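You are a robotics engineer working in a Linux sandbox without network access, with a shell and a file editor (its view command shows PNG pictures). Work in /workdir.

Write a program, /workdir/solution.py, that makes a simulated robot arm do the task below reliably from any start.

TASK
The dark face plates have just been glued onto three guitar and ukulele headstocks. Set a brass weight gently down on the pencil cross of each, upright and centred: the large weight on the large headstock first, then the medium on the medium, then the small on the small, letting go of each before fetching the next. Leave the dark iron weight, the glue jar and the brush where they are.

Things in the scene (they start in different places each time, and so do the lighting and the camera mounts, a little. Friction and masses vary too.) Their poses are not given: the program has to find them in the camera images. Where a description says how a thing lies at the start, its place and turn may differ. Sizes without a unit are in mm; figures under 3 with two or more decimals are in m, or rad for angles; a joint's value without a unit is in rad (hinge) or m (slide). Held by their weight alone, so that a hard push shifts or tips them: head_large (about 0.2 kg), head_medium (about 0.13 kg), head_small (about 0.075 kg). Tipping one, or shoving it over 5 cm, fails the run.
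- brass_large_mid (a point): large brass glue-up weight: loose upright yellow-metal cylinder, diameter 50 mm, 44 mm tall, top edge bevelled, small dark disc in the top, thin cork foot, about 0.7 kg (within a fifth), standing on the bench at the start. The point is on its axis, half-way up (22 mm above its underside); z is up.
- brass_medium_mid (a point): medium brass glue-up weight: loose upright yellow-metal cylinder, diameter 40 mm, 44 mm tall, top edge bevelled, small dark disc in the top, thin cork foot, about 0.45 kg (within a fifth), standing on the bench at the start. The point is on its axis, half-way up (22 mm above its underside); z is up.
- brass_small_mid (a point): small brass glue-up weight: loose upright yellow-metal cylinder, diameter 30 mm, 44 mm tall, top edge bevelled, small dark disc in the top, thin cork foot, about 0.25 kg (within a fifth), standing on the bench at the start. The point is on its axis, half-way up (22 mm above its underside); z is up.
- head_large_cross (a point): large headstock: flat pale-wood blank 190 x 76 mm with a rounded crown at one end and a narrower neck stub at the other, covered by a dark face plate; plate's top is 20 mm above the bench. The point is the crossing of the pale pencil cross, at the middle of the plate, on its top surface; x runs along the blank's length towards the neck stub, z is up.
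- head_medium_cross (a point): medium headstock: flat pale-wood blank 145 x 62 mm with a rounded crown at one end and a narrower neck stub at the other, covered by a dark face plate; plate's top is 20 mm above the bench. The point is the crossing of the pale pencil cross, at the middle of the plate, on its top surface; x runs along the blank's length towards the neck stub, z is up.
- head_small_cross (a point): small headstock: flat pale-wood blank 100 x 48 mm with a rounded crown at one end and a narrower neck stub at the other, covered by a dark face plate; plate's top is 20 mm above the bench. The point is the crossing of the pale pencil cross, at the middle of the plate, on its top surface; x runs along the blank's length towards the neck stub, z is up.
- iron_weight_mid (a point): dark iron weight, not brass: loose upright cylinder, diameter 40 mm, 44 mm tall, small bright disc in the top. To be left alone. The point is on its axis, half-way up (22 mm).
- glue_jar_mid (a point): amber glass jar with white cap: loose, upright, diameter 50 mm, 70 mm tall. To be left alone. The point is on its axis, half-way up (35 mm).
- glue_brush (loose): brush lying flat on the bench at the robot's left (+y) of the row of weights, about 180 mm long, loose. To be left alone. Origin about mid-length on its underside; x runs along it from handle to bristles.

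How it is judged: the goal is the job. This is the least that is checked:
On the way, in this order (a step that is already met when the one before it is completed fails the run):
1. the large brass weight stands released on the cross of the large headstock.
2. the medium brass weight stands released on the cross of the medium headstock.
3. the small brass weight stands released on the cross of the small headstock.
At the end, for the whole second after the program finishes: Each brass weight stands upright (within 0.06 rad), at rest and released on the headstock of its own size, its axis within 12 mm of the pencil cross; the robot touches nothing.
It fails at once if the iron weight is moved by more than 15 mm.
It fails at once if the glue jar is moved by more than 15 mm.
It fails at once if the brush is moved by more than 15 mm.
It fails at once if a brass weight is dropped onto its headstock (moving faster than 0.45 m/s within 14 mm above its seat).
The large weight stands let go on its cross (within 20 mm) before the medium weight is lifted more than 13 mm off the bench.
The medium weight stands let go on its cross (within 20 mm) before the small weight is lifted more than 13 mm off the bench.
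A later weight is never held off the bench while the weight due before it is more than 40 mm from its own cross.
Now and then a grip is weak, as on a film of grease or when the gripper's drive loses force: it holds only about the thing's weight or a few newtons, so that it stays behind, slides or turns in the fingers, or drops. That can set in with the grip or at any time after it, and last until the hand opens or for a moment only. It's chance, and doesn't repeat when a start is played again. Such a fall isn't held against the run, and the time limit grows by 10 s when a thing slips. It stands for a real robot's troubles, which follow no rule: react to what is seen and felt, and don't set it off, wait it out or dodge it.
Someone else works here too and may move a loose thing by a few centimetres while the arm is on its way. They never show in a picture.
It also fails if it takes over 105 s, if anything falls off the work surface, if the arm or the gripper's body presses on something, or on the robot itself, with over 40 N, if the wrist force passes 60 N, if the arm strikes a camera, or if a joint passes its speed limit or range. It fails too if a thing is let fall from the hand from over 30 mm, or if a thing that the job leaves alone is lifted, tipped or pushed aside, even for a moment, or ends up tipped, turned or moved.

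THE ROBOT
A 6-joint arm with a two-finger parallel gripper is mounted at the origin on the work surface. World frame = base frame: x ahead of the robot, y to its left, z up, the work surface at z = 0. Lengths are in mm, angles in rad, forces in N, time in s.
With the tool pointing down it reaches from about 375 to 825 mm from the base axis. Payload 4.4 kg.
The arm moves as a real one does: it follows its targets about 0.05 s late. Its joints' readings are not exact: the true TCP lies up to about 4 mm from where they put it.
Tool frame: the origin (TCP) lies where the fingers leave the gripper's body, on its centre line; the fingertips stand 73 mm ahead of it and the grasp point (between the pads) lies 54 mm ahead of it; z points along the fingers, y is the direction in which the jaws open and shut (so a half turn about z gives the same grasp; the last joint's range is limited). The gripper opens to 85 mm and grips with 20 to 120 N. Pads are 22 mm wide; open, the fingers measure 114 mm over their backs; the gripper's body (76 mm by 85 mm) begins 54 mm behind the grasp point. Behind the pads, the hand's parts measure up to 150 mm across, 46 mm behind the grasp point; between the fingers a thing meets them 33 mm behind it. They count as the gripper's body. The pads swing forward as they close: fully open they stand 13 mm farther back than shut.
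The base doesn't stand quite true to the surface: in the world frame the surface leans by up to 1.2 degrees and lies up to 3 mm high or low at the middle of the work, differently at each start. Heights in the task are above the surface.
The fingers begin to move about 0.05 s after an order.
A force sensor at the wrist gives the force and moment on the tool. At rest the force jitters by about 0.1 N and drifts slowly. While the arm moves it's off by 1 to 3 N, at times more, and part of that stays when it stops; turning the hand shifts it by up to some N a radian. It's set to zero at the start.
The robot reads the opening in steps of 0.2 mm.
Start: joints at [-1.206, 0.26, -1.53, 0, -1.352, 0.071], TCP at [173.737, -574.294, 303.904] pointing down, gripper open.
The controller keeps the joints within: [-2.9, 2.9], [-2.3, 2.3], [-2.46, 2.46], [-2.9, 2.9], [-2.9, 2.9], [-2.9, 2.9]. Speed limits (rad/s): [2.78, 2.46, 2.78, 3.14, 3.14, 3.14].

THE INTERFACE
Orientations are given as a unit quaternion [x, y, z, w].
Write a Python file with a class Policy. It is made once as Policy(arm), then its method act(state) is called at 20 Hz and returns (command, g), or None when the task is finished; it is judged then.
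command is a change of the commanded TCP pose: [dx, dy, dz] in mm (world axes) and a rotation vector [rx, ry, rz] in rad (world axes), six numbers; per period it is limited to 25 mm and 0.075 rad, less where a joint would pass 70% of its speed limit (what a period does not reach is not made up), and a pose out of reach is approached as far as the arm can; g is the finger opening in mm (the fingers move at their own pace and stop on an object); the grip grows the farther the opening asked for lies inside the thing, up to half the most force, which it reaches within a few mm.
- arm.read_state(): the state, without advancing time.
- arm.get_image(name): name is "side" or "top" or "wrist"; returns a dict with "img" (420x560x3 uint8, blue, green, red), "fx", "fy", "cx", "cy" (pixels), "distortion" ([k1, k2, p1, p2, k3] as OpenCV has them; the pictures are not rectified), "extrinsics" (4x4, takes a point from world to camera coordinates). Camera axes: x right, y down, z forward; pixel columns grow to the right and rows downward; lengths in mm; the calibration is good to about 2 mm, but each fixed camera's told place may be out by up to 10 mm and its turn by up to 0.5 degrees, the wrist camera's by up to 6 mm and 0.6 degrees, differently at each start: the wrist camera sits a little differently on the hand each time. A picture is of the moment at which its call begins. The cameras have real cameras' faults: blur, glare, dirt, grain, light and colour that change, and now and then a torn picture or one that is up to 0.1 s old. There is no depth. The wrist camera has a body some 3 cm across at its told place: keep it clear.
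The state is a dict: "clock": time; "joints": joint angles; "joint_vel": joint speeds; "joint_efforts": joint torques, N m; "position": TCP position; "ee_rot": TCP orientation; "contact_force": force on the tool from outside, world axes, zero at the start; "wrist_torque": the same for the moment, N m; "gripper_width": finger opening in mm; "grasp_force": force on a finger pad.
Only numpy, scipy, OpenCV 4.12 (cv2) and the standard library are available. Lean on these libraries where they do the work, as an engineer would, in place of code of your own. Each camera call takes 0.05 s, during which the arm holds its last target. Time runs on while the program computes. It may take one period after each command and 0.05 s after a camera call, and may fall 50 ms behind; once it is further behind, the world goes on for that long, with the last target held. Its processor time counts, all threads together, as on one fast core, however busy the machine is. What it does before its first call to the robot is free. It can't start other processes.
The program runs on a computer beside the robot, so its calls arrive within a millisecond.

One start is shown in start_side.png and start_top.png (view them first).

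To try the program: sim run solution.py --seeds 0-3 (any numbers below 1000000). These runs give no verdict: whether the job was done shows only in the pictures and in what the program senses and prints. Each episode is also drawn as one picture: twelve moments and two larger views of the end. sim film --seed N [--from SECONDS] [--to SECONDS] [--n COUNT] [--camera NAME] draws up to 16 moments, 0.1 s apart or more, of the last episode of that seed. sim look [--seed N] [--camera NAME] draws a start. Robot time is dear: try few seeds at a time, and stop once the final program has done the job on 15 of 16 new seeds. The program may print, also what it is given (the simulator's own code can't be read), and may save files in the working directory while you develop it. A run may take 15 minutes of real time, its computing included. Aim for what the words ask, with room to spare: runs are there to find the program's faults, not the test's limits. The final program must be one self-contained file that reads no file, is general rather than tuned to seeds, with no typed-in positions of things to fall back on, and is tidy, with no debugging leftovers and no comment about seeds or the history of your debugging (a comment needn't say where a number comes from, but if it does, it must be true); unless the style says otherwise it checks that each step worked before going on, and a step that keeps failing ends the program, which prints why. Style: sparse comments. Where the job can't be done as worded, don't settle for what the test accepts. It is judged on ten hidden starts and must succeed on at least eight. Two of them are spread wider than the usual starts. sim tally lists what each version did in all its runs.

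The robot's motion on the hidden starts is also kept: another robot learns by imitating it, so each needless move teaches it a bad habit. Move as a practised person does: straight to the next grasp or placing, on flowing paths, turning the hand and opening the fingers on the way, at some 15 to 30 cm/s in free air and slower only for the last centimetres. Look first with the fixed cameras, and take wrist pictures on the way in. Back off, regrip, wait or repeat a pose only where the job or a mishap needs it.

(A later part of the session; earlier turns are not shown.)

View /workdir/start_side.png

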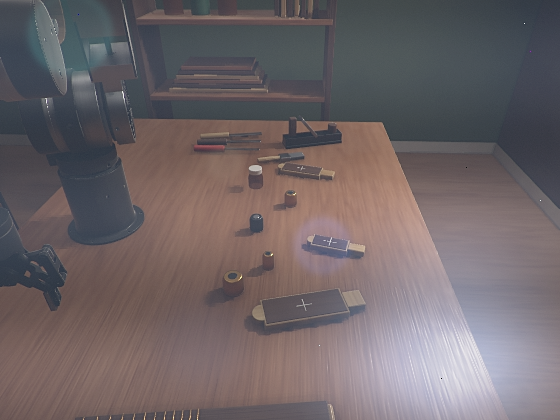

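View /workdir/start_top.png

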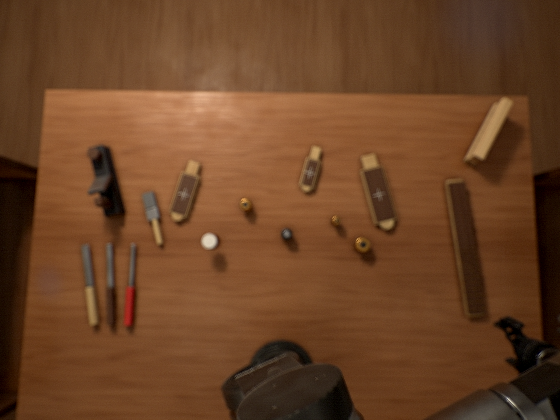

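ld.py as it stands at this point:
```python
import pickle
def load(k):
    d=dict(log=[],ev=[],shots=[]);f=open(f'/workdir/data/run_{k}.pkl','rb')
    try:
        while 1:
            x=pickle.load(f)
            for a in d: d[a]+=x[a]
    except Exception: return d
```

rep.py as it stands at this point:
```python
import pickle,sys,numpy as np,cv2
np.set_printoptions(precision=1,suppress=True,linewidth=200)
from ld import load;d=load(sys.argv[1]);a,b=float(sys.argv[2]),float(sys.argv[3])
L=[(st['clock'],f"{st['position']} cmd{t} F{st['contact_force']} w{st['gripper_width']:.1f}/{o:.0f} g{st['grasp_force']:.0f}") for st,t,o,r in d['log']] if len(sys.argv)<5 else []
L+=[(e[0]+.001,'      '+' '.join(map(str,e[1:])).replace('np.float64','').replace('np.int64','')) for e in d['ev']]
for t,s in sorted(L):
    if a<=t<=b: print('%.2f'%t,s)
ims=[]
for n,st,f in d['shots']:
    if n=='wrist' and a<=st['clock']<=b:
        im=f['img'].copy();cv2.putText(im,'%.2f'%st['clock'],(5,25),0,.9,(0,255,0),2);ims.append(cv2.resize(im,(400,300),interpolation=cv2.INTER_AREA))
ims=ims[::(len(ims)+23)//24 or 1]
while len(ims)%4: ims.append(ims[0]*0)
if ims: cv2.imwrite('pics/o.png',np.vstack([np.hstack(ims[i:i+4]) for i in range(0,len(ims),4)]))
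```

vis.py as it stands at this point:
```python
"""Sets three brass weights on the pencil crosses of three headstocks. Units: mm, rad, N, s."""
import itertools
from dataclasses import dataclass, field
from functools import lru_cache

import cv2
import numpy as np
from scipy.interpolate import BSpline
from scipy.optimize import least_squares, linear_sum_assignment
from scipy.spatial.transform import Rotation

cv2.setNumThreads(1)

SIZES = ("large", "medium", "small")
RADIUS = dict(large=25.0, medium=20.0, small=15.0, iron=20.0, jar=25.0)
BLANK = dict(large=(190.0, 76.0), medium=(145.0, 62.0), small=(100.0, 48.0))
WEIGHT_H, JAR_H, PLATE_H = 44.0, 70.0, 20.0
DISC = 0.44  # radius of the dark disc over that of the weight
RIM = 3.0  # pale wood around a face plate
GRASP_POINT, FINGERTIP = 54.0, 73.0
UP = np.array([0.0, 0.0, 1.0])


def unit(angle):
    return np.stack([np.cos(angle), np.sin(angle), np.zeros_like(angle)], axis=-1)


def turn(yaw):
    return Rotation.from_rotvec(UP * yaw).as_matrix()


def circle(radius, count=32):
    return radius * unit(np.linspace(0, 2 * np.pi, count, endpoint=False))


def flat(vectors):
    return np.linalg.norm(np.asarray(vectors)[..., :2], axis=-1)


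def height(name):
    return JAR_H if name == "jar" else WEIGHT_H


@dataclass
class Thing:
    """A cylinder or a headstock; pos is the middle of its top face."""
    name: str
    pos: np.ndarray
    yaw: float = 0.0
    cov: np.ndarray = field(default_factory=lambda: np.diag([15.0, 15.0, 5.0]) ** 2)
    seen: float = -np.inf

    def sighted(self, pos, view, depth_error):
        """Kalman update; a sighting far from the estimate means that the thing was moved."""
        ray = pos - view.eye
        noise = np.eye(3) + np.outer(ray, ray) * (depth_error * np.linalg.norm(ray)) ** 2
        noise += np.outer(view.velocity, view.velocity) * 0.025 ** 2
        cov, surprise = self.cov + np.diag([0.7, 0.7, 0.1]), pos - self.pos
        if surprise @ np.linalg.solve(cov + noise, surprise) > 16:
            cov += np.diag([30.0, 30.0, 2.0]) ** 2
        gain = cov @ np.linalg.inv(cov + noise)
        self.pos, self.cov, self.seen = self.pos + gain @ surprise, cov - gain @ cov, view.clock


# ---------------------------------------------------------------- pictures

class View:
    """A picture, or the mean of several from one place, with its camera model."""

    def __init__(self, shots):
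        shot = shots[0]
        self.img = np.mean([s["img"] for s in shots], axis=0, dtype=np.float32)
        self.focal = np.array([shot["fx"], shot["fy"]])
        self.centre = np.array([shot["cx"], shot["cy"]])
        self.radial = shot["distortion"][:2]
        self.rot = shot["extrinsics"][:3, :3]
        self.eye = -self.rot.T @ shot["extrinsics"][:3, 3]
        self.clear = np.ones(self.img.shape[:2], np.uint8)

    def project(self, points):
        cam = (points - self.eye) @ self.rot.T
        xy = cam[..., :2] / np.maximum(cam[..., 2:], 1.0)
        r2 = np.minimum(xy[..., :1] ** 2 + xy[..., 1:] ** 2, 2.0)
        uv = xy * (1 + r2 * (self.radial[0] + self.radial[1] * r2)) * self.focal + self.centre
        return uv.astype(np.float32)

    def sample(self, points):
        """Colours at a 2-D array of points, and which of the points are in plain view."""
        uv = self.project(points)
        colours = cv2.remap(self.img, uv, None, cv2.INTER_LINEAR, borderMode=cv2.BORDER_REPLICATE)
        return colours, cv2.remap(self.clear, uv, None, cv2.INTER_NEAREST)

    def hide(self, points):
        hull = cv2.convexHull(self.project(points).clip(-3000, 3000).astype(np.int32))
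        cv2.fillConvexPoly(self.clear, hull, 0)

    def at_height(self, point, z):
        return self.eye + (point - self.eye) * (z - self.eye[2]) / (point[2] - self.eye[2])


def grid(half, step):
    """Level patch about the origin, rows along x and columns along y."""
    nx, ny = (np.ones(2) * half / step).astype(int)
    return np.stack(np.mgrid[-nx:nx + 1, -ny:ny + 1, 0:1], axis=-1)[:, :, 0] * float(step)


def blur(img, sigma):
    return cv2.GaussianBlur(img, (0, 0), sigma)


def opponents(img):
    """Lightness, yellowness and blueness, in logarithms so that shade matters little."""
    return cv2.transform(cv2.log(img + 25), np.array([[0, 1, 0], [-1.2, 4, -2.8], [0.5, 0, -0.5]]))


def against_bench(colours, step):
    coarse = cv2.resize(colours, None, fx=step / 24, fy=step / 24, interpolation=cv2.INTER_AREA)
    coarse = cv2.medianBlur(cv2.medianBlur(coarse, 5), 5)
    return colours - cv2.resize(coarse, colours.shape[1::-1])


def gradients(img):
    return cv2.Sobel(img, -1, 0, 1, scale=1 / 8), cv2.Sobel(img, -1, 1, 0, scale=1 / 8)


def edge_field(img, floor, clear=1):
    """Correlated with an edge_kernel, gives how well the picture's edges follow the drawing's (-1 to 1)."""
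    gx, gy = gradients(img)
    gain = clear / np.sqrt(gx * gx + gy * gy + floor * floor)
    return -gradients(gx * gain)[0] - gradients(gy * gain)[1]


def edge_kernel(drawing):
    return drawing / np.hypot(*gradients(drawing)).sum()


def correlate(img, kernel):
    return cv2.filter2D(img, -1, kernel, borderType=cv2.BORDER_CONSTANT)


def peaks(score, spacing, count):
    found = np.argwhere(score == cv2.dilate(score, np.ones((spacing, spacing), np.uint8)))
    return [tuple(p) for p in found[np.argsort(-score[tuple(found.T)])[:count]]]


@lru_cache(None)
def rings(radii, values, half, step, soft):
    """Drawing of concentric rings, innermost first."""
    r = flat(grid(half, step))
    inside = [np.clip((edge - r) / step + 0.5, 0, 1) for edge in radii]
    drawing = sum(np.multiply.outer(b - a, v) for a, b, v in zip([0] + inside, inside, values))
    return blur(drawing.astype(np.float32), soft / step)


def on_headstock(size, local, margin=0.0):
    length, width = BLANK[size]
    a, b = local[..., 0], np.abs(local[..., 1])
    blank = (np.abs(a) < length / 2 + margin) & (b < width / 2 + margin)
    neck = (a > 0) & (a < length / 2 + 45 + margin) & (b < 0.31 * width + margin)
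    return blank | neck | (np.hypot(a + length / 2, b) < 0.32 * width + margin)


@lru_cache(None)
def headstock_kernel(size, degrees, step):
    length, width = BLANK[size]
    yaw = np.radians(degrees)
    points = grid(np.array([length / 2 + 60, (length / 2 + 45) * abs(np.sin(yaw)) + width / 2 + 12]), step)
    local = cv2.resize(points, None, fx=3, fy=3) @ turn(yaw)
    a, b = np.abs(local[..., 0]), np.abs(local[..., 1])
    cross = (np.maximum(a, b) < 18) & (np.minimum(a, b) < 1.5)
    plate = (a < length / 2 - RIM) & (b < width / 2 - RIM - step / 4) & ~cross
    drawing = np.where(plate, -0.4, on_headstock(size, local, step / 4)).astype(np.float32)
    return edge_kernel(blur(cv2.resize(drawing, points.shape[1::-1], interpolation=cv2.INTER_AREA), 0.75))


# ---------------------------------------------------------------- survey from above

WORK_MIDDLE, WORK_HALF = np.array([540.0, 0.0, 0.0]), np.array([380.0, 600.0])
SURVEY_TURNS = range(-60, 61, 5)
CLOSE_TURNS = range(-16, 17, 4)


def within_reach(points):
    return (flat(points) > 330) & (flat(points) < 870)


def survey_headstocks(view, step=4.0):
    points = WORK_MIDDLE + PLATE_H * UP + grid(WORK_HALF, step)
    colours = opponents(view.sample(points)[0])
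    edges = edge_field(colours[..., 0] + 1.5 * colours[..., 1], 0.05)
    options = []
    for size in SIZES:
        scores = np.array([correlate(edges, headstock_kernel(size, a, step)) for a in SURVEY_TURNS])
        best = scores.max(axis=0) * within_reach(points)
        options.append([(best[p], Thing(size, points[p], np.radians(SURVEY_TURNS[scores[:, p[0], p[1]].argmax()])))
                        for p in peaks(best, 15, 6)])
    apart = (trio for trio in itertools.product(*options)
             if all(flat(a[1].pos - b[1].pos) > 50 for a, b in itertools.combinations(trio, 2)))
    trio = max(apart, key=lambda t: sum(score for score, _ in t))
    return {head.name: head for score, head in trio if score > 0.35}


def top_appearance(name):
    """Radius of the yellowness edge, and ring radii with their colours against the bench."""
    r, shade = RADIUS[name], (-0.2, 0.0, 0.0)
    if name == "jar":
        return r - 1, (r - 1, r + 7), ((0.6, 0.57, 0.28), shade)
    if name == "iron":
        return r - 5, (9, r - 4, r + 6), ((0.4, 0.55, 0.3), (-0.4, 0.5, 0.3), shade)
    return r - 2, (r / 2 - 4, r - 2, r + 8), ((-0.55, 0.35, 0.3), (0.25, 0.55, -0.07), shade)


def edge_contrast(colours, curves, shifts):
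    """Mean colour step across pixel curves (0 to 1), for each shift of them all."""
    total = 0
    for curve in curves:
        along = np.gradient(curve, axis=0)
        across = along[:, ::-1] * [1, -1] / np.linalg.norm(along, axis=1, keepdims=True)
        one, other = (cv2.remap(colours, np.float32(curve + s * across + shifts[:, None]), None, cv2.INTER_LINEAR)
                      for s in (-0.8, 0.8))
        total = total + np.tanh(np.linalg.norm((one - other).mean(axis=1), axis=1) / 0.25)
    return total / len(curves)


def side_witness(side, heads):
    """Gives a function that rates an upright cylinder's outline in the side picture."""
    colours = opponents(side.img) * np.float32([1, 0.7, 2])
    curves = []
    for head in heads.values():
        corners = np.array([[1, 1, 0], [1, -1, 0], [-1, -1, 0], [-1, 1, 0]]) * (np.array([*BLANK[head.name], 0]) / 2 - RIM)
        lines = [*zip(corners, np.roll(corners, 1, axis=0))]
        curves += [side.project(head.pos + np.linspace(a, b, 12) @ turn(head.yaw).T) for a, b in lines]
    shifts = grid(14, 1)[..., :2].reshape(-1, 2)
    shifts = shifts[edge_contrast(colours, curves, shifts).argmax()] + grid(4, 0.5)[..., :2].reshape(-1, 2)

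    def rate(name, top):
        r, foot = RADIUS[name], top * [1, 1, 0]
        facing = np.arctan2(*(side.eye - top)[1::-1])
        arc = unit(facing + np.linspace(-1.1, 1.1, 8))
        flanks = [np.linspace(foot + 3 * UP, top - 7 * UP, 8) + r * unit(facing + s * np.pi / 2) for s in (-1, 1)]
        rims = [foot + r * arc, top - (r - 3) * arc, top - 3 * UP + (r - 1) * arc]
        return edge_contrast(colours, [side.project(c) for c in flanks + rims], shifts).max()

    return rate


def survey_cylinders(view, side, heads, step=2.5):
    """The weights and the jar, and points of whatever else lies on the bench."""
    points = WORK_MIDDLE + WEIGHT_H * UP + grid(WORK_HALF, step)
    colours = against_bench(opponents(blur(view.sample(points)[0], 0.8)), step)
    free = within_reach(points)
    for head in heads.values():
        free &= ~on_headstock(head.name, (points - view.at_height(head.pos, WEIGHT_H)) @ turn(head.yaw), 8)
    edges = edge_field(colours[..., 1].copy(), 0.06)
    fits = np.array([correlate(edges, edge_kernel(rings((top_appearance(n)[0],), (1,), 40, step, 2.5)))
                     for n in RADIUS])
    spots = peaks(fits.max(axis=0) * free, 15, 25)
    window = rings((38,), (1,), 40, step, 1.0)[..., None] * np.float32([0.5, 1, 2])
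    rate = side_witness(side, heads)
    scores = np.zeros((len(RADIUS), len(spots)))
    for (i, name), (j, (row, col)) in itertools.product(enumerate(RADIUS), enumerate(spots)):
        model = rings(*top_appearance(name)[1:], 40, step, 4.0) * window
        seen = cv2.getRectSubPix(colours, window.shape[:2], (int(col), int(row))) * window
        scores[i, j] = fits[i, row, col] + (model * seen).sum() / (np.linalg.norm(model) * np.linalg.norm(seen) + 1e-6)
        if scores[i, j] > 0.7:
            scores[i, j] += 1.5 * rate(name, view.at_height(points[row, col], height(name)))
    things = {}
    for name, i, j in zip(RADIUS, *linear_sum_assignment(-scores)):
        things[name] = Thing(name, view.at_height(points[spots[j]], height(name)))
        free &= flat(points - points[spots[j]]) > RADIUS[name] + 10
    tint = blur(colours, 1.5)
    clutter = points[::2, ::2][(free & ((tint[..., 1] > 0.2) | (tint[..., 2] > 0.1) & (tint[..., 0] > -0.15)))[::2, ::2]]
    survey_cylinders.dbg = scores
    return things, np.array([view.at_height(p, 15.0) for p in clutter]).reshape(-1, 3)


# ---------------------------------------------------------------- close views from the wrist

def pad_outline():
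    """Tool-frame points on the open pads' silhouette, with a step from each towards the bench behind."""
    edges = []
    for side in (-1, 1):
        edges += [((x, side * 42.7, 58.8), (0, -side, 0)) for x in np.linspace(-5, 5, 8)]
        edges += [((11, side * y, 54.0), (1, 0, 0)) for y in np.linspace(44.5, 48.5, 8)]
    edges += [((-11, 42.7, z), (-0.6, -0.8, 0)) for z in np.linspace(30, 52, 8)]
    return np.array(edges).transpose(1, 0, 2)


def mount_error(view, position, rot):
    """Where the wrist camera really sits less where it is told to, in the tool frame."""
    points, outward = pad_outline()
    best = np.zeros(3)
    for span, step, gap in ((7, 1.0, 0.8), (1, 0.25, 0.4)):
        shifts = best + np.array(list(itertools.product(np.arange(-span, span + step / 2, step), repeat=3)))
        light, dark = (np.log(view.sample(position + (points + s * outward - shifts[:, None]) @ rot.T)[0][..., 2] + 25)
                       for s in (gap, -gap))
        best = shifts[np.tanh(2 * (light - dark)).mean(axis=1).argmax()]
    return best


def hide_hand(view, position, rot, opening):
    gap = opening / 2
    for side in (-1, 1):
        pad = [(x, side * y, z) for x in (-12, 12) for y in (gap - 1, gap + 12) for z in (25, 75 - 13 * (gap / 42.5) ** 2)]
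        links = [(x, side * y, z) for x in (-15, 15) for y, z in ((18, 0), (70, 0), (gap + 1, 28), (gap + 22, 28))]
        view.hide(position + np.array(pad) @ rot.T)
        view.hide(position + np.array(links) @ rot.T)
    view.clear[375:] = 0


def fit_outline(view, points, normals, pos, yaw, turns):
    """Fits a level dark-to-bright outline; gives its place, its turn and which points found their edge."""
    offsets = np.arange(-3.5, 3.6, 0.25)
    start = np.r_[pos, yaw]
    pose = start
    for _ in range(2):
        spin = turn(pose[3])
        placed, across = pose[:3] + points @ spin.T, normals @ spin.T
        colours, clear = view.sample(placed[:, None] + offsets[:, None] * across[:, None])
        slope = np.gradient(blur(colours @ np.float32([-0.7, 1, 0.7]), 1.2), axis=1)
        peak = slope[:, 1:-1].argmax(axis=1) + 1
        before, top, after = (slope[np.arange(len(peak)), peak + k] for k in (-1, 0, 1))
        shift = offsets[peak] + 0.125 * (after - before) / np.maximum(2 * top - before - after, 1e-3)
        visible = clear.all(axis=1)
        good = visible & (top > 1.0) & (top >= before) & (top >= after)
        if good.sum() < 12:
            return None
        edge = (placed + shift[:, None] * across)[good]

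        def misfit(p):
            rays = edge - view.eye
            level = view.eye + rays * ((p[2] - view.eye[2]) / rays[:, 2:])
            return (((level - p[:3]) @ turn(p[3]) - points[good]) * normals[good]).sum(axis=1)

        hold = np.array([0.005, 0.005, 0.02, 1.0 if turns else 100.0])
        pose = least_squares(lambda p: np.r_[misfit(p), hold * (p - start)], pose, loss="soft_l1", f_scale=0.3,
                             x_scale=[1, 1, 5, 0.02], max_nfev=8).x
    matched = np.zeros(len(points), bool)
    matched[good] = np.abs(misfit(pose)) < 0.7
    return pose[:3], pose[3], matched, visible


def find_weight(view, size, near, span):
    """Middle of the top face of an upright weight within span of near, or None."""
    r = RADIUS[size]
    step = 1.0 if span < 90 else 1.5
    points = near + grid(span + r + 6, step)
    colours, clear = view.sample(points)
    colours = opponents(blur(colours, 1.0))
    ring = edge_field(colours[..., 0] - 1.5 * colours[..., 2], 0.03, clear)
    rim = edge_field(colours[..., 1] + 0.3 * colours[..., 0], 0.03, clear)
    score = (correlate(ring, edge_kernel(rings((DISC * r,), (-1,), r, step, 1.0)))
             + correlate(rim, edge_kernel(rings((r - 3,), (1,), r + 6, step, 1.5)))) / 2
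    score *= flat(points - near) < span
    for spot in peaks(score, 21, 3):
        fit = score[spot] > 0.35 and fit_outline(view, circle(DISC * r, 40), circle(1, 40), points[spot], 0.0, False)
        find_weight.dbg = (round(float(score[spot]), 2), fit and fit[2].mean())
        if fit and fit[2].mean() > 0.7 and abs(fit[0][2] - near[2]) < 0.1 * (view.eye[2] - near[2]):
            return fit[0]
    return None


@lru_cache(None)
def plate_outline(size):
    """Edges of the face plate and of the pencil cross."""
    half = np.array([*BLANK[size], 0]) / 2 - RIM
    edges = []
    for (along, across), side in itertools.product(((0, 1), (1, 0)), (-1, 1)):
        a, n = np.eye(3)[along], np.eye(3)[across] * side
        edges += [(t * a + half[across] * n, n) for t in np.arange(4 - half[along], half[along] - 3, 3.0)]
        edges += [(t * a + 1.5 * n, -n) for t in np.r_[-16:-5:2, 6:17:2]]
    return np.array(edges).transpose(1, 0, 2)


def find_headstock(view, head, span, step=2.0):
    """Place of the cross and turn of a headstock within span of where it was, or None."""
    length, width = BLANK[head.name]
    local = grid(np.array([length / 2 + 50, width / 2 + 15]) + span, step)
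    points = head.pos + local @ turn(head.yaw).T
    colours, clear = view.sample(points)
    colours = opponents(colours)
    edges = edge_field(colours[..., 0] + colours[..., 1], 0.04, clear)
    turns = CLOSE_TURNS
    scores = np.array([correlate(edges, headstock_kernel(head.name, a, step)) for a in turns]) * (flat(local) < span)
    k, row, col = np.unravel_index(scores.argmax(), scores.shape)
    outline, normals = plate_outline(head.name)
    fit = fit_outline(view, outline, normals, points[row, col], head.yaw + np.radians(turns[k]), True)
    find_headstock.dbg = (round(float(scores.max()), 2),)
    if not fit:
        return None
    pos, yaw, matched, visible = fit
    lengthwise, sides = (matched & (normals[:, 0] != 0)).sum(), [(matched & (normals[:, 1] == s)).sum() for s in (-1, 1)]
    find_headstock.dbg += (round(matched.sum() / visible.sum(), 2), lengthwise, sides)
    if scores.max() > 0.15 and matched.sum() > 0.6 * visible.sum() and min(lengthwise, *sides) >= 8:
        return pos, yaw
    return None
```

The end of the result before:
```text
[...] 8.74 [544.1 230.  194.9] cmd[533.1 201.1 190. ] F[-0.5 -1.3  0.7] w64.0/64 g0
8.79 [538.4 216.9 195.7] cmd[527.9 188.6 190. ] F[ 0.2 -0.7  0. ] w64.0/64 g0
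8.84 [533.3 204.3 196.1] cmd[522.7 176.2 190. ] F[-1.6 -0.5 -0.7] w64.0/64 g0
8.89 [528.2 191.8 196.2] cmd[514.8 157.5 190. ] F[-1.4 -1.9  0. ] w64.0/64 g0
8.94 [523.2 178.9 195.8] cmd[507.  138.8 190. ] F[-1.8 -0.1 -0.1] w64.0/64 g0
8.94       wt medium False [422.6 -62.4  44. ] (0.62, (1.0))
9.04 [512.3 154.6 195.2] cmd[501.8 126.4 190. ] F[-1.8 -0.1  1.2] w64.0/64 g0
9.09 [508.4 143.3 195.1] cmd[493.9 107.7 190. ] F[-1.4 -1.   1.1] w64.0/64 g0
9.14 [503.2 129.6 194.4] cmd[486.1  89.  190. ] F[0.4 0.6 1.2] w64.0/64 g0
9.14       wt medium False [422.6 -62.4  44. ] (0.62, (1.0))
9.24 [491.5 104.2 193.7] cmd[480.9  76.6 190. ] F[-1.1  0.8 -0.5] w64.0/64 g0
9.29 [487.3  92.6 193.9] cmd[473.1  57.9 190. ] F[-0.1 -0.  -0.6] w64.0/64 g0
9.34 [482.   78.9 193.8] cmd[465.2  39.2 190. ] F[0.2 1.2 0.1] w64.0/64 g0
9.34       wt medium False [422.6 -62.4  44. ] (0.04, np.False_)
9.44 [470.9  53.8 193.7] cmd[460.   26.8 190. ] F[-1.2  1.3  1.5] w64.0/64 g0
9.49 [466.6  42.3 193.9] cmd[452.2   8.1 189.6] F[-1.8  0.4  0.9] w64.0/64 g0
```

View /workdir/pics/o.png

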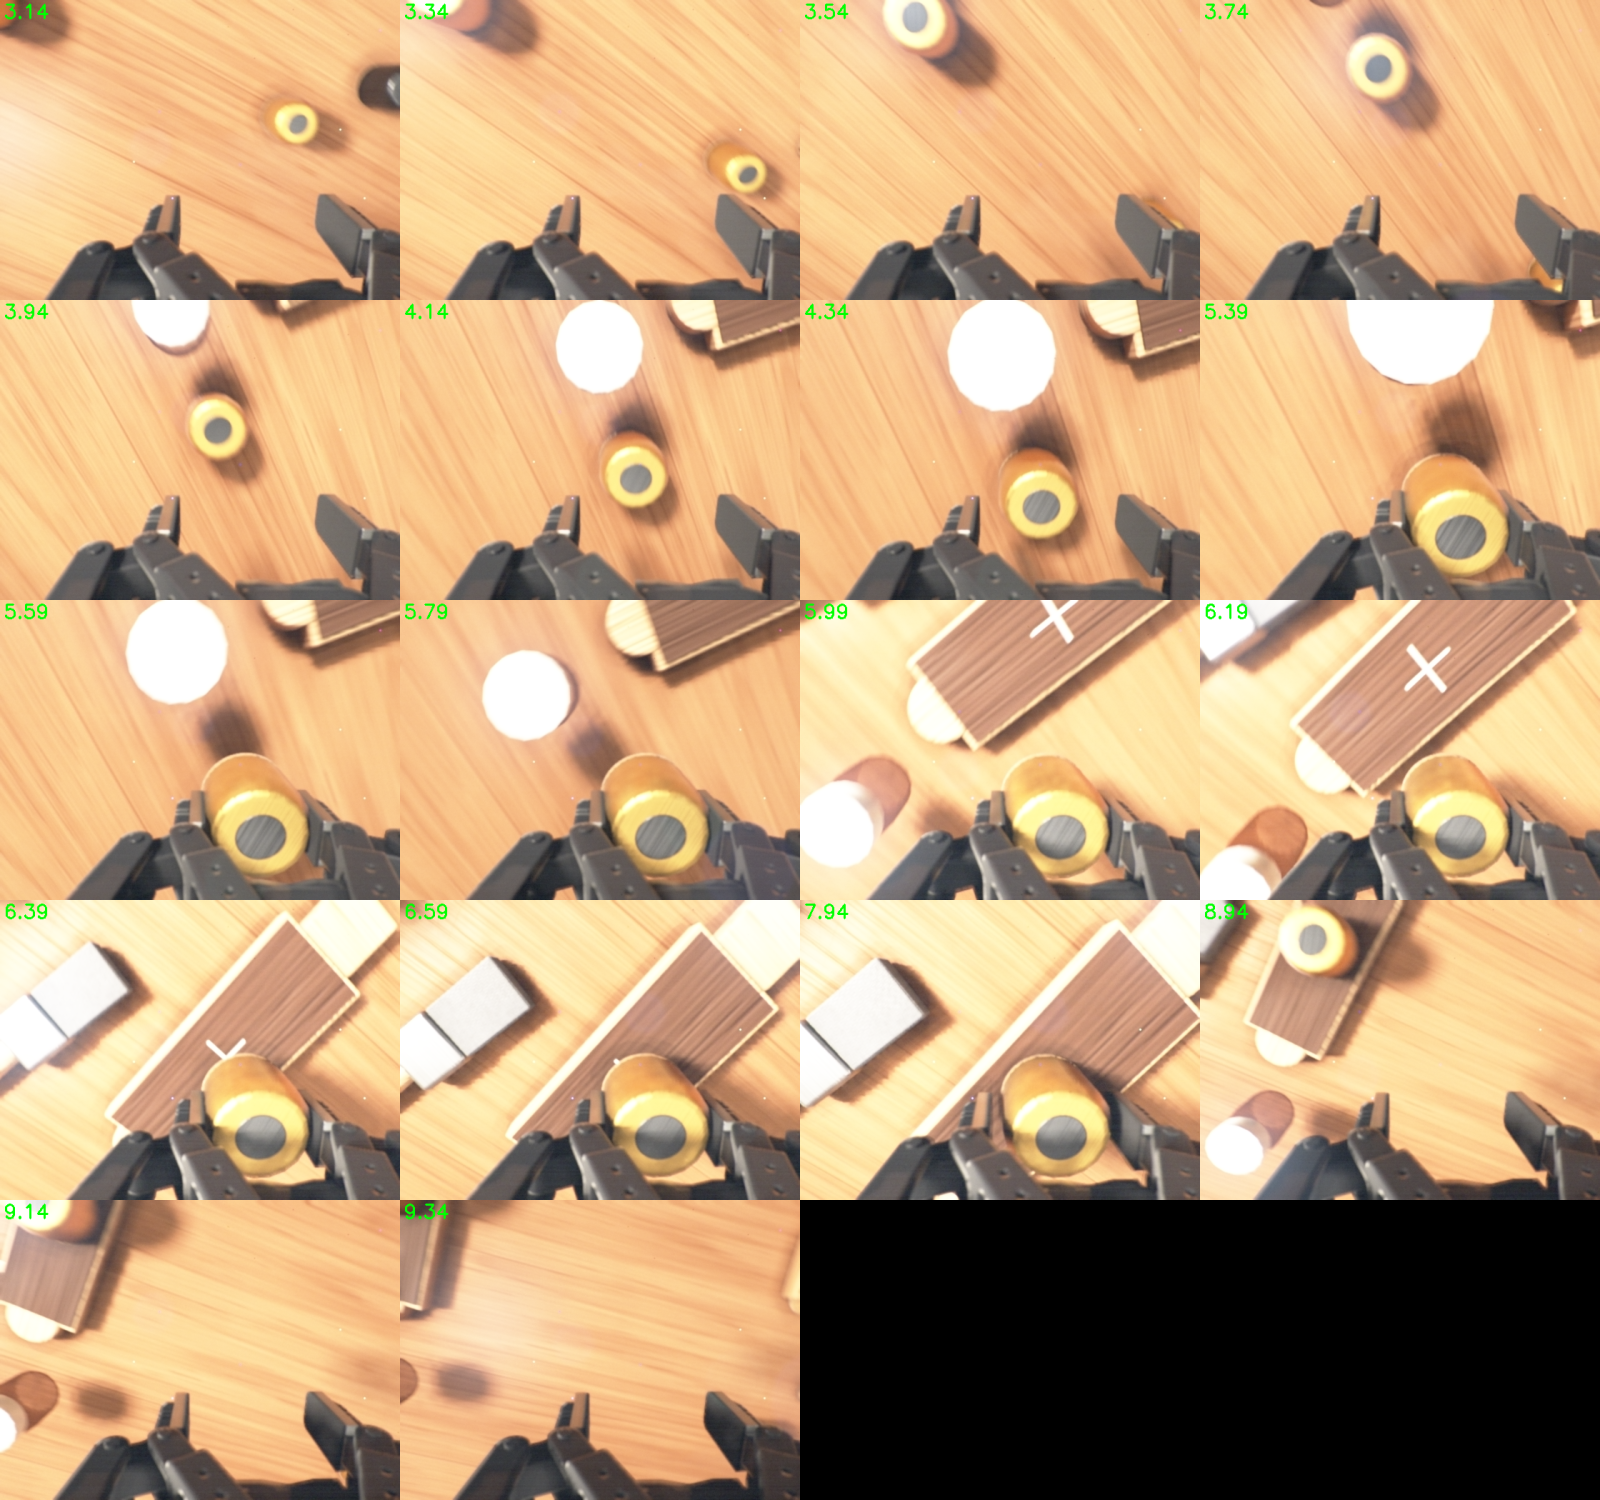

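```bash
cd /workdir; cat > cal.py <<'E'


_D = Policy
class Policy(_D):
    def go(s, p, settle=0.6):
        yield from s.follow(rounded_path(np.array([s.target, p]), []), lambda: (p, downward(0.), True))
        yield from s.wait_for(lambda: False, settle)
    def job(s):
        s.target = s.state["position"].copy(); s.attitude = Rotation.from_quat(s.state["ee_rot"]); s.survey()
        for size in SIZES:
            h, w = s.heads[size], s.things[size]
            for t, zs in ((h, (260, 190, 140, 112)), (w, (230, 170, 130, 90))):
                for z in zs:
                    yield from s.go(np.r_[t.pos[:2] - ([25, 0] if t is h else [0, 0]), z], .5)
                    s.locate(s.wrist_view(), t)
                if t is w:
                    d = 2 * RADIUS[size]
                    for o in (d + 2, d + 1, d + .5, d, d - .5, d - 1, d - 1.5, d - 2, d - 3, d - 4):
                        s.opening = o
                        yield from s.wait_for(lambda: False, .5 if o == d + 2 else .2)
                        print(size, o, s.state['gripper_width'], s.state['grasp_force'], s.state['contact_force'])
                    s.opening = 85
                    yield from s.wait_for(lambda: False, .3)
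                yield from s.go(np.r_[s.target[:2], 200], 0)
E
cat vis.py ctl.py dev.py cal.py > try.py; sim run try.py --seeds 1-1; K=$(ls -t data | head -1 | tr -dc 0-9)
cat > t6.py <<'E'
from vis import *
from ld import load
import sys
np.set_printoptions(precision=2,suppress=True,linewidth=200)
d=load(sys.argv[1]);W=[x for x in d['shots'] if x[0]=='wrist']
def P(st): return st['position'],Rotation.from_quat(st['ee_rot']).as_matrix()
m=mount_error(View([W[0][2]]),*P(W[0][1]))
for (n,st,f),e in zip(W[1:],d['ev']):
    v=View([f]);v.eye=v.eye+P(st)[1]@m;hide_hand(v,*P(st),st['gripper_width'])
    if e[1]=='wt': print(e[1:3],v.eye[2].round(1),find_weight(v,e[2],e[4],30))
    else: 
        r=[find_headstock(v,Thing(e[2],e[4],y),30) for y in (-.2,.2)];print(e[1:3],v.eye[2].round(1),[x[0] for x in r if x])
E
python3 t6.py $K; python3 rep.py $K 1 100 x >/dev/null
```

View /workdir/pics/o.png

```text
seed 1: ran (53.59 s, 0.49 s of it while the program computed)
  peaks (forces smoothed over 0.04 s; joint_speed as a share of its limit): {'wrist_N': 41.84, 'joint_speed': 0.22}
  printed:
    log 42951 mount [1.5 4.5 1. ]
    large 52.0 52.072 0.0 [ 0.2  0.6 -0. ]
    large 51.0 50.967999999999996 0.0001942964399770375 [ 0.4  0.6 -0.1]
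    large 50.5 50.6 0.7802613902458688 [0.2 2.2 1.5]
    large 50.0 50.048 1.4805350152164465 [0.1 0.9 1.7]
    large 49.5 49.68 7.599070375144947 [-0.8  2.   8. ]
    large 49.0 49.312000000000005 15.325635566550773 [-2.4  3.3 15.5]
    large 48.5 48.944 23.94563193898648 [-3.9  4.6 23.6]
    large 48.0 48.76 33.17237701267004 [-5.7  6.4 32. ]
    large 47.0 48.023999999999994 52.79374362900853 [-5.3  4.4 24.3]
    large 46.0 48.023999999999994 57.36846804153174 [-4.7  4.3 27.1]
    medium 42.0 41.952000000000005 0.0 [0.2 0.5 0.2]
    medium 41.0 41.032 0.0 [0.2 0.5 0.1]
    medium 40.5 40.480000000000004 0.45624647798831575 [-0.1  1.7  0.7]
    medium 40.0 39.928 0.6454319771728478 [0.3 1.8 1.2]
    medium 39.5 39.559999999999995 1.3535332345054485 [-0.1  2.2  1.7]
    medium 39.0 39.192 11.191194917773828 [-1.9  2.1  8.8]
    medium 38.5 39.008 21.433340096846223 [-3.5  2.2 16.1]
    medium 38.0 38.64 31.824876885602862 [-5.3  2.3 23.8]
    medium 37.0 38.087999999999994 52.9731163830354 [-7.9  1.9 38.8]
    medium 36.0 38.087999999999994 55.426936951571406 [-8.6  2.  40.9]
    small 32.0 32.2 0.0 [0.4 0.6 0.4]
    small 31.0 30.912 0.0 [0.1 0.6 0.4]
    small 30.5 30.544 0.3097340941866378 [0.2 1.3 0.7]
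    small 30.0 29.992 0.33417931841313475 [0.2 1.3 0.6]
    small 29.5 29.624000000000002 5.330450924884644 [-0.3  1.   3.5]
    small 29.0 29.256 13.049439954338595 [-0.8  0.9  8.1]
    small 28.5 28.888 21.77615214488469 [-1.6  0.4 12.9]
    small 28.0 28.704 31.11885706661269 [-2.7 -0.2 17.7]
    small 27.0 28.152 50.88873187545687 [-4.7 -1.4 27.9]
    small 26.0 27.968 57.24997077137232 [-5.2 -1.7 31.2]
seed 1 drawn, picture: /workdir/pics/film_41_1.png
1 run
('head', 'large') 330.1 [array([ 562.07, -112.94,   13.38]), array([ 562.06, -112.95,   13.27])]
('head', 'large') 259.8 [array([ 562.12, -112.52,   14.94]), array([ 562.12, -112.51,   14.99])]
('head', 'large') 210.3 [array([ 561.56, -112.67,   14.62]), array([ 561.88, -112.6 ,   15.03])]
('head', 'large') 181.6 [array([ 561.98, -112.71,   14.41]), array([ 561.99, -112.7 ,   14.39])]
('wt', 'large') 300.3 [ 508.89 -336.14   47.89]
('wt', 'large') 240.4 [ 509.55 -336.12   48.2 ]
('wt', 'large') 199.2 [ 509.96 -336.04   47.85]
('wt', 'large') 159.6 [ 510.52 -335.9    47.62]
('head', 'medium') 331.3 [array([ 513.48, -241.33,   11.98])]
('head', 'medium') 259.9 [array([ 513.77, -241.27,   13.97])]
('head', 'medium') 210.4 [array([ 514.03, -241.22,   15.48])]
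('head', 'medium') 181.7 [array([ 514.21, -241.19,   16.26])]
('wt', 'medium') 299.5 [495.32  67.09  44.8 ]
('wt', 'medium') 240.1 [495.97  67.21  45.76]
('wt', 'medium') 199.3 [496.35  67.29  45.99]
('wt', 'medium') 160.0 [497.08  67.43  46.54]
('head', 'small') 330.1 [array([567.4 , 215.75,   8.51]), array([567.37, 215.74,   8.23])]
('head', 'small') 259.9 [array([567.57, 215.61,  11.06]), array([567.54, 215.61,  10.93])]
('head', 'small') 210.0 [array([567.73, 215.62,  12.88]), array([567.74, 215.62,  12.88])]
('head', 'small') 180.4 [array([567.89, 215.63,  13.99]), array([567.88, 215.64,  13.93])]
('wt', 'small') 300.1 [518.65 356.82  46.08]
('wt', 'small') 240.7 [519.98 357.16  48.92]
('wt', 'small') 199.5 [520.48 357.22  48.72]
('wt', 'small') 159.6 [520.76 357.23  47.78]
```

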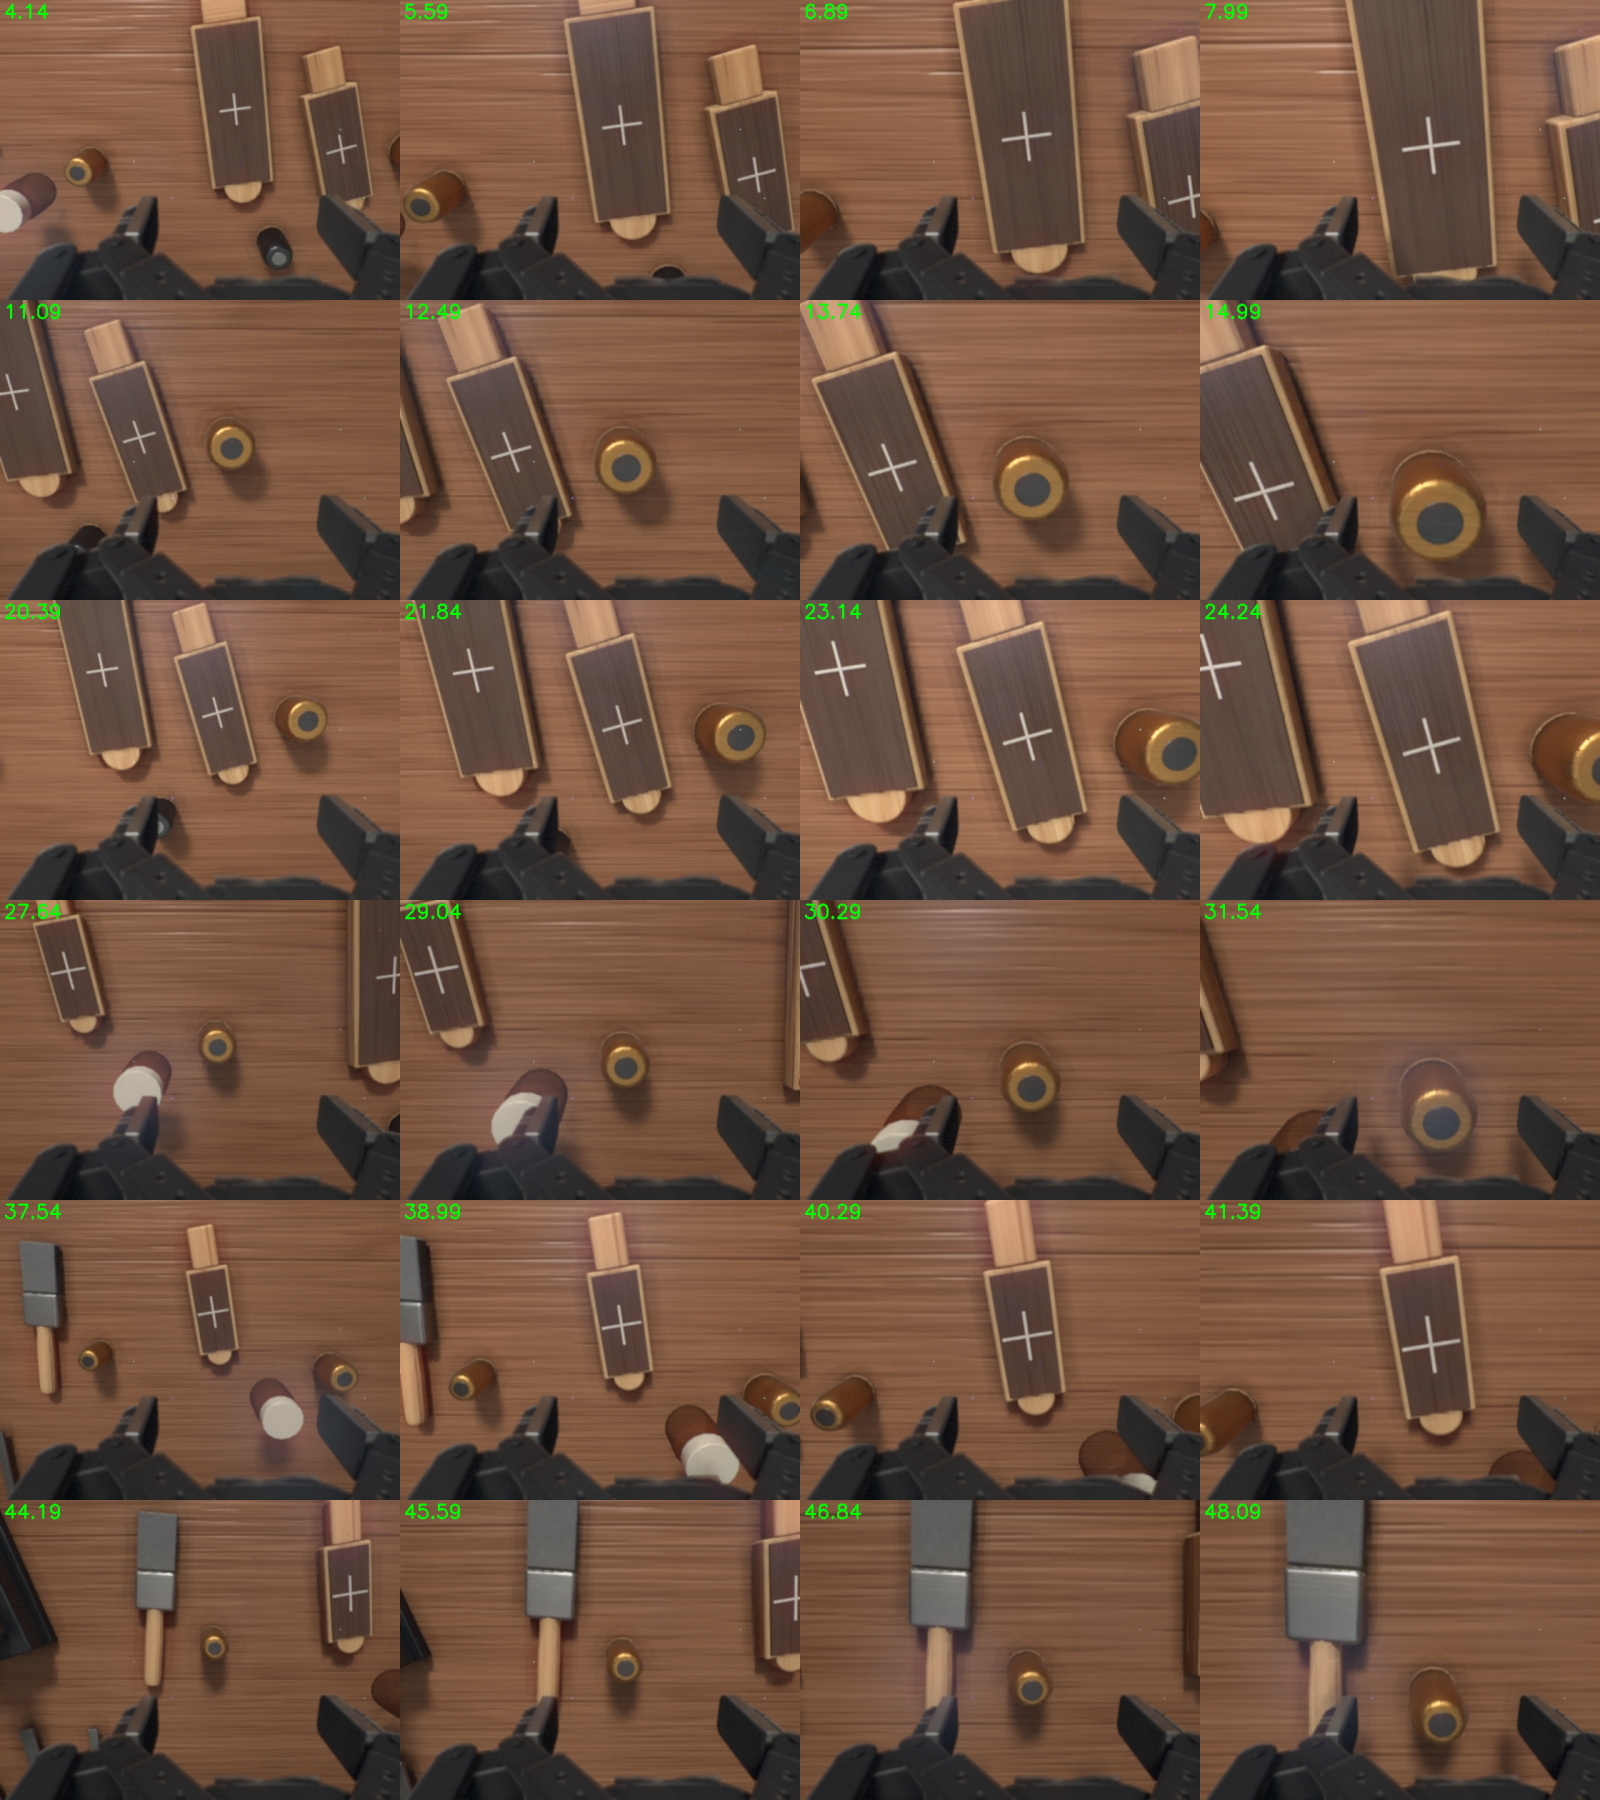

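```bash
cd /workdir; sed -i 's/^RIM = 3.0/RIM = 4.0/; s/(b < width \/ 2 - RIM - step \/ 4)/(b < width \/ 2 - RIM)/; s/(t \* a + 1.5 \* n, -n)/(t * a + 1.2 * n, -n)/' vis.py
sed -i 's/slope = np.gradient(blur(colours @ np.float32(\[-0.7, 1, 0.7\]), 1.2), axis=1)/slope = np.gradient(blur((128 * (colours \/ 128) ** GAMMA) @ np.float32(MIX), 1.2), axis=1)/; s/^RIM = .*/&\nGAMMA, MIX = 1, [-0.7, 1, 0.7]/' vis.py
cat > t6.py <<'E'
import vis
from vis import *
from ld import load
import sys
np.set_printoptions(precision=1,suppress=True,linewidth=200)
def P(st): return st['position'],Rotation.from_quat(st['ee_rot']).as_matrix()
for k in sys.argv[1:]:
  d=load(k);W=[x for x in d['shots'] if x[0]=='wrist']
  m=mount_error(View([W[0][2]]),*P(W[0][1]))
  for e in sorted(d['ev'],key=lambda e:(e[2],e[1])):
    if not e[3]: continue
    n,st,f=min(W,key=lambda w:abs(w[1]['clock']-e[0]))
    v=View([f]);v.eye=v.eye+P(st)[1]@m;hide_hand(v,*P(st),st['gripper_width'])
    out=[]
    for vis.GAMMA,vis.MIX in ((1,[-.7,1,.7]),(2.2,[-.7,1,.7]),(2.2,[0,1,0]),(2.2,[.3,.7,0])):
        if e[1]=='wt': r=find_weight(v,e[2],e[4],30)
        elif e[1]=='grip':
            r=find_weight(v,e[2],st['position']+P(st)[1]@e[4],14); r=r if r is None else st['position']-r
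        else: r=([x[0] for x in [find_headstock(v,Thing(e[2],e[4],y),30) for y in (0,-.2,.2)] if x]+[None])[0]
        out.append(np.nan if r is None else r[2])
    print('%.2f'%e[0],e[1:3],v.eye[2].round(1),np.array(out))
E
python3 t6.py 42951 61847
```

```text
4.14 ('head', 'large') 330.1 [19.2 20.7 20.7 20.7]
5.59 ('head', 'large') 259.8 [19.6 20.6 20.5 20.5]
6.89 ('head', 'large') 210.3 [20.  20.9 20.8 20.8]
7.99 ('head', 'large') 181.6 [19.  19.7 19.6 19.6]
11.09 ('wt', 'large') 300.3 [47.9 53.1 51.9 51.4]
12.49 ('wt', 'large') 240.4 [48.2 51.3 50.5 50.2]
13.74 ('wt', 'large') 199.2 [47.8 50.1 49.5 49.3]
14.99 ('wt', 'large') 159.6 [47.6 49.  48.6 48.4]
20.39 ('head', 'medium') 331.3 [19.2 21.1 21.1 21. ]
21.84 ('head', 'medium') 259.9 [19.7 21.  20.9 20.8]
23.14 ('head', 'medium') 210.4 [19.9 20.8 20.7 20.6]
24.24 ('head', 'medium') 181.7 [20.1 20.8 20.7 20.6]
27.64 ('wt', 'medium') 299.5 [44.8 51.  49.8 49.3]
29.04 ('wt', 'medium') 240.1 [45.8 49.7 49.1 48.8]
30.29 ('wt', 'medium') 199.3 [46.  48.8 48.2 48.1]
31.54 ('wt', 'medium') 160.0 [46.5 48.1 47.6 47.4]
37.54 ('head', 'small') 330.1 [18.7 21.8 21.9 21.8]
38.99 ('head', 'small') 259.9 [19.2 21.3 21.3 21.2]
40.29 ('head', 'small') 210.0 [19.4 20.8 20.8 20.7]
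41.39 ('head', 'small') 180.4 [19.4 20.6 20.6 20.5]
44.19 ('wt', 'small') 300.1 [46.1 58.4 58.4 58.5]
45.59 ('wt', 'small') 240.7 [48.9 57.  57.  56.7]
46.84 ('wt', 'small') 199.5 [48.7 53.2 54.8 54.6]
48.09 ('wt', 'small') 159.6 [47.8 50.6 50.6 51.2]
5.39 ('grip', 'large') 168.5 [32.9 31.9 31.7 31.8]
5.59 ('grip', 'large') 207.4 [33.3 32.1 31.9 32. ]
5.79 ('grip', 'large') 223.2 [nan nan nan nan]
5.99 ('grip', 'large') 214.1 [33.5 32.5 32.3 32.4]
6.19 ('grip', 'large') 211.7 [nan nan nan nan]
6.39 ('grip', 'large') 208.8 [33.6 32.6 32.5 32.6]
6.59 ('grip', 'large') 193.6 [33.  32.  32.  32.1]
5.99 ('head', 'large') 214.1 [25.9 26.4 27.  27.2]
6.19 ('head', 'large') 211.7 [24.6 24.9 25.4 25.4]
6.59 ('head', 'large') 193.6 [23.3 23.2 23.9 23.9]
3.74 ('wt', 'large') 261.2 [29.8 35.4 36.5 35.9]
3.94 ('wt', 'large') 252.5 [35.6 41.5 43.8 42.8]
4.14 ('wt', 'large') 224.1 [47.3 50.3 51.3 50.9]
4.34 ('wt', 'large') 194.8 [50.5 52.5 53.1 52.9]
7.94 ('wt', 'large') 173.2 [71.3 72.3 72.4 72.4]
11.24 ('grip', 'medium') 153.3 [43.  41.2 41.3 41.5]
11.44 ('grip', 'medium') 196.9 [35.9 34.  34.2 34.3]
11.64 ('grip', 'medium') 229.6 [41.1 39.  39.3 39.5]
11.84 ('grip', 'medium') 223.1 [37.2 35.2 35.4 35.6]
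12.04 ('grip', 'medium') 213.9 [36.9 35.1 35.  35.2]
12.24 ('grip', 'medium') 219.5 [37.2 35.4 35.3 35.5]
12.44 ('grip', 'medium') 219.7 [37.4 35.7 35.6 35.8]
12.64 ('grip', 'medium') 217.8 [38.  36.4 36.2 36.4]
12.84 ('grip', 'medium') 204.5 [37.5 35.9 35.7 35.9]
12.84 ('head', 'medium') 204.5 [17.5 17.9 18.6 18.6]
9.74 ('wt', 'medium') 259.4 [23.2 30.8 33.1 32.3]
9.94 ('wt', 'medium') 237.6 [37.  40.8 41.5 41. ]
10.14 ('wt', 'medium') 207.2 [43.1 45.9 45.8 45.5]
10.34 ('wt', 'medium') 173.3 [46.1 48.8 48.9 48.6]
14.64 ('wt', 'medium') 169.0 [62.9 64.3 64.5 64.4]
17.59 ('grip', 'small') 159.4 [nan nan nan nan]
17.79 ('grip', 'small') 179.8 [51. nan nan nan]
17.99 ('grip', 'small') 232.4 [nan nan nan nan]
18.19 ('grip', 'small') 237.6 [nan nan nan nan]
18.39 ('grip', 'small') 230.0 [nan nan nan nan]
18.59 ('grip', 'small') 232.4 [nan nan nan nan]
18.79 ('grip', 'small') 232.3 [nan nan nan nan]
18.99 ('grip', 'small') 229.3 [nan nan nan nan]
19.19 ('grip', 'small') 217.3 [nan nan nan nan]
18.59 ('head', 'small') 232.4 [22.  22.9 23.6 23.7]
18.99 ('head', 'small') 229.3 [17.5 20.3 20.  20.4]
19.19 ('head', 'small') 217.3 [20.8 21.1 21.3 21.3]
16.34 ('wt', 'small') 245.0 [31.4 36.3 37.2 36.8]
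16.54 ('wt', 'small') 207.3 [39.5 44.2 44.8 44.3]
16.74 ('wt', 'small') 166.0 [45.1 48.6 48.9 49. ]
23.34 ('wt', 'small') 267.3 [55.4 59.8 60.2 59.7]
```

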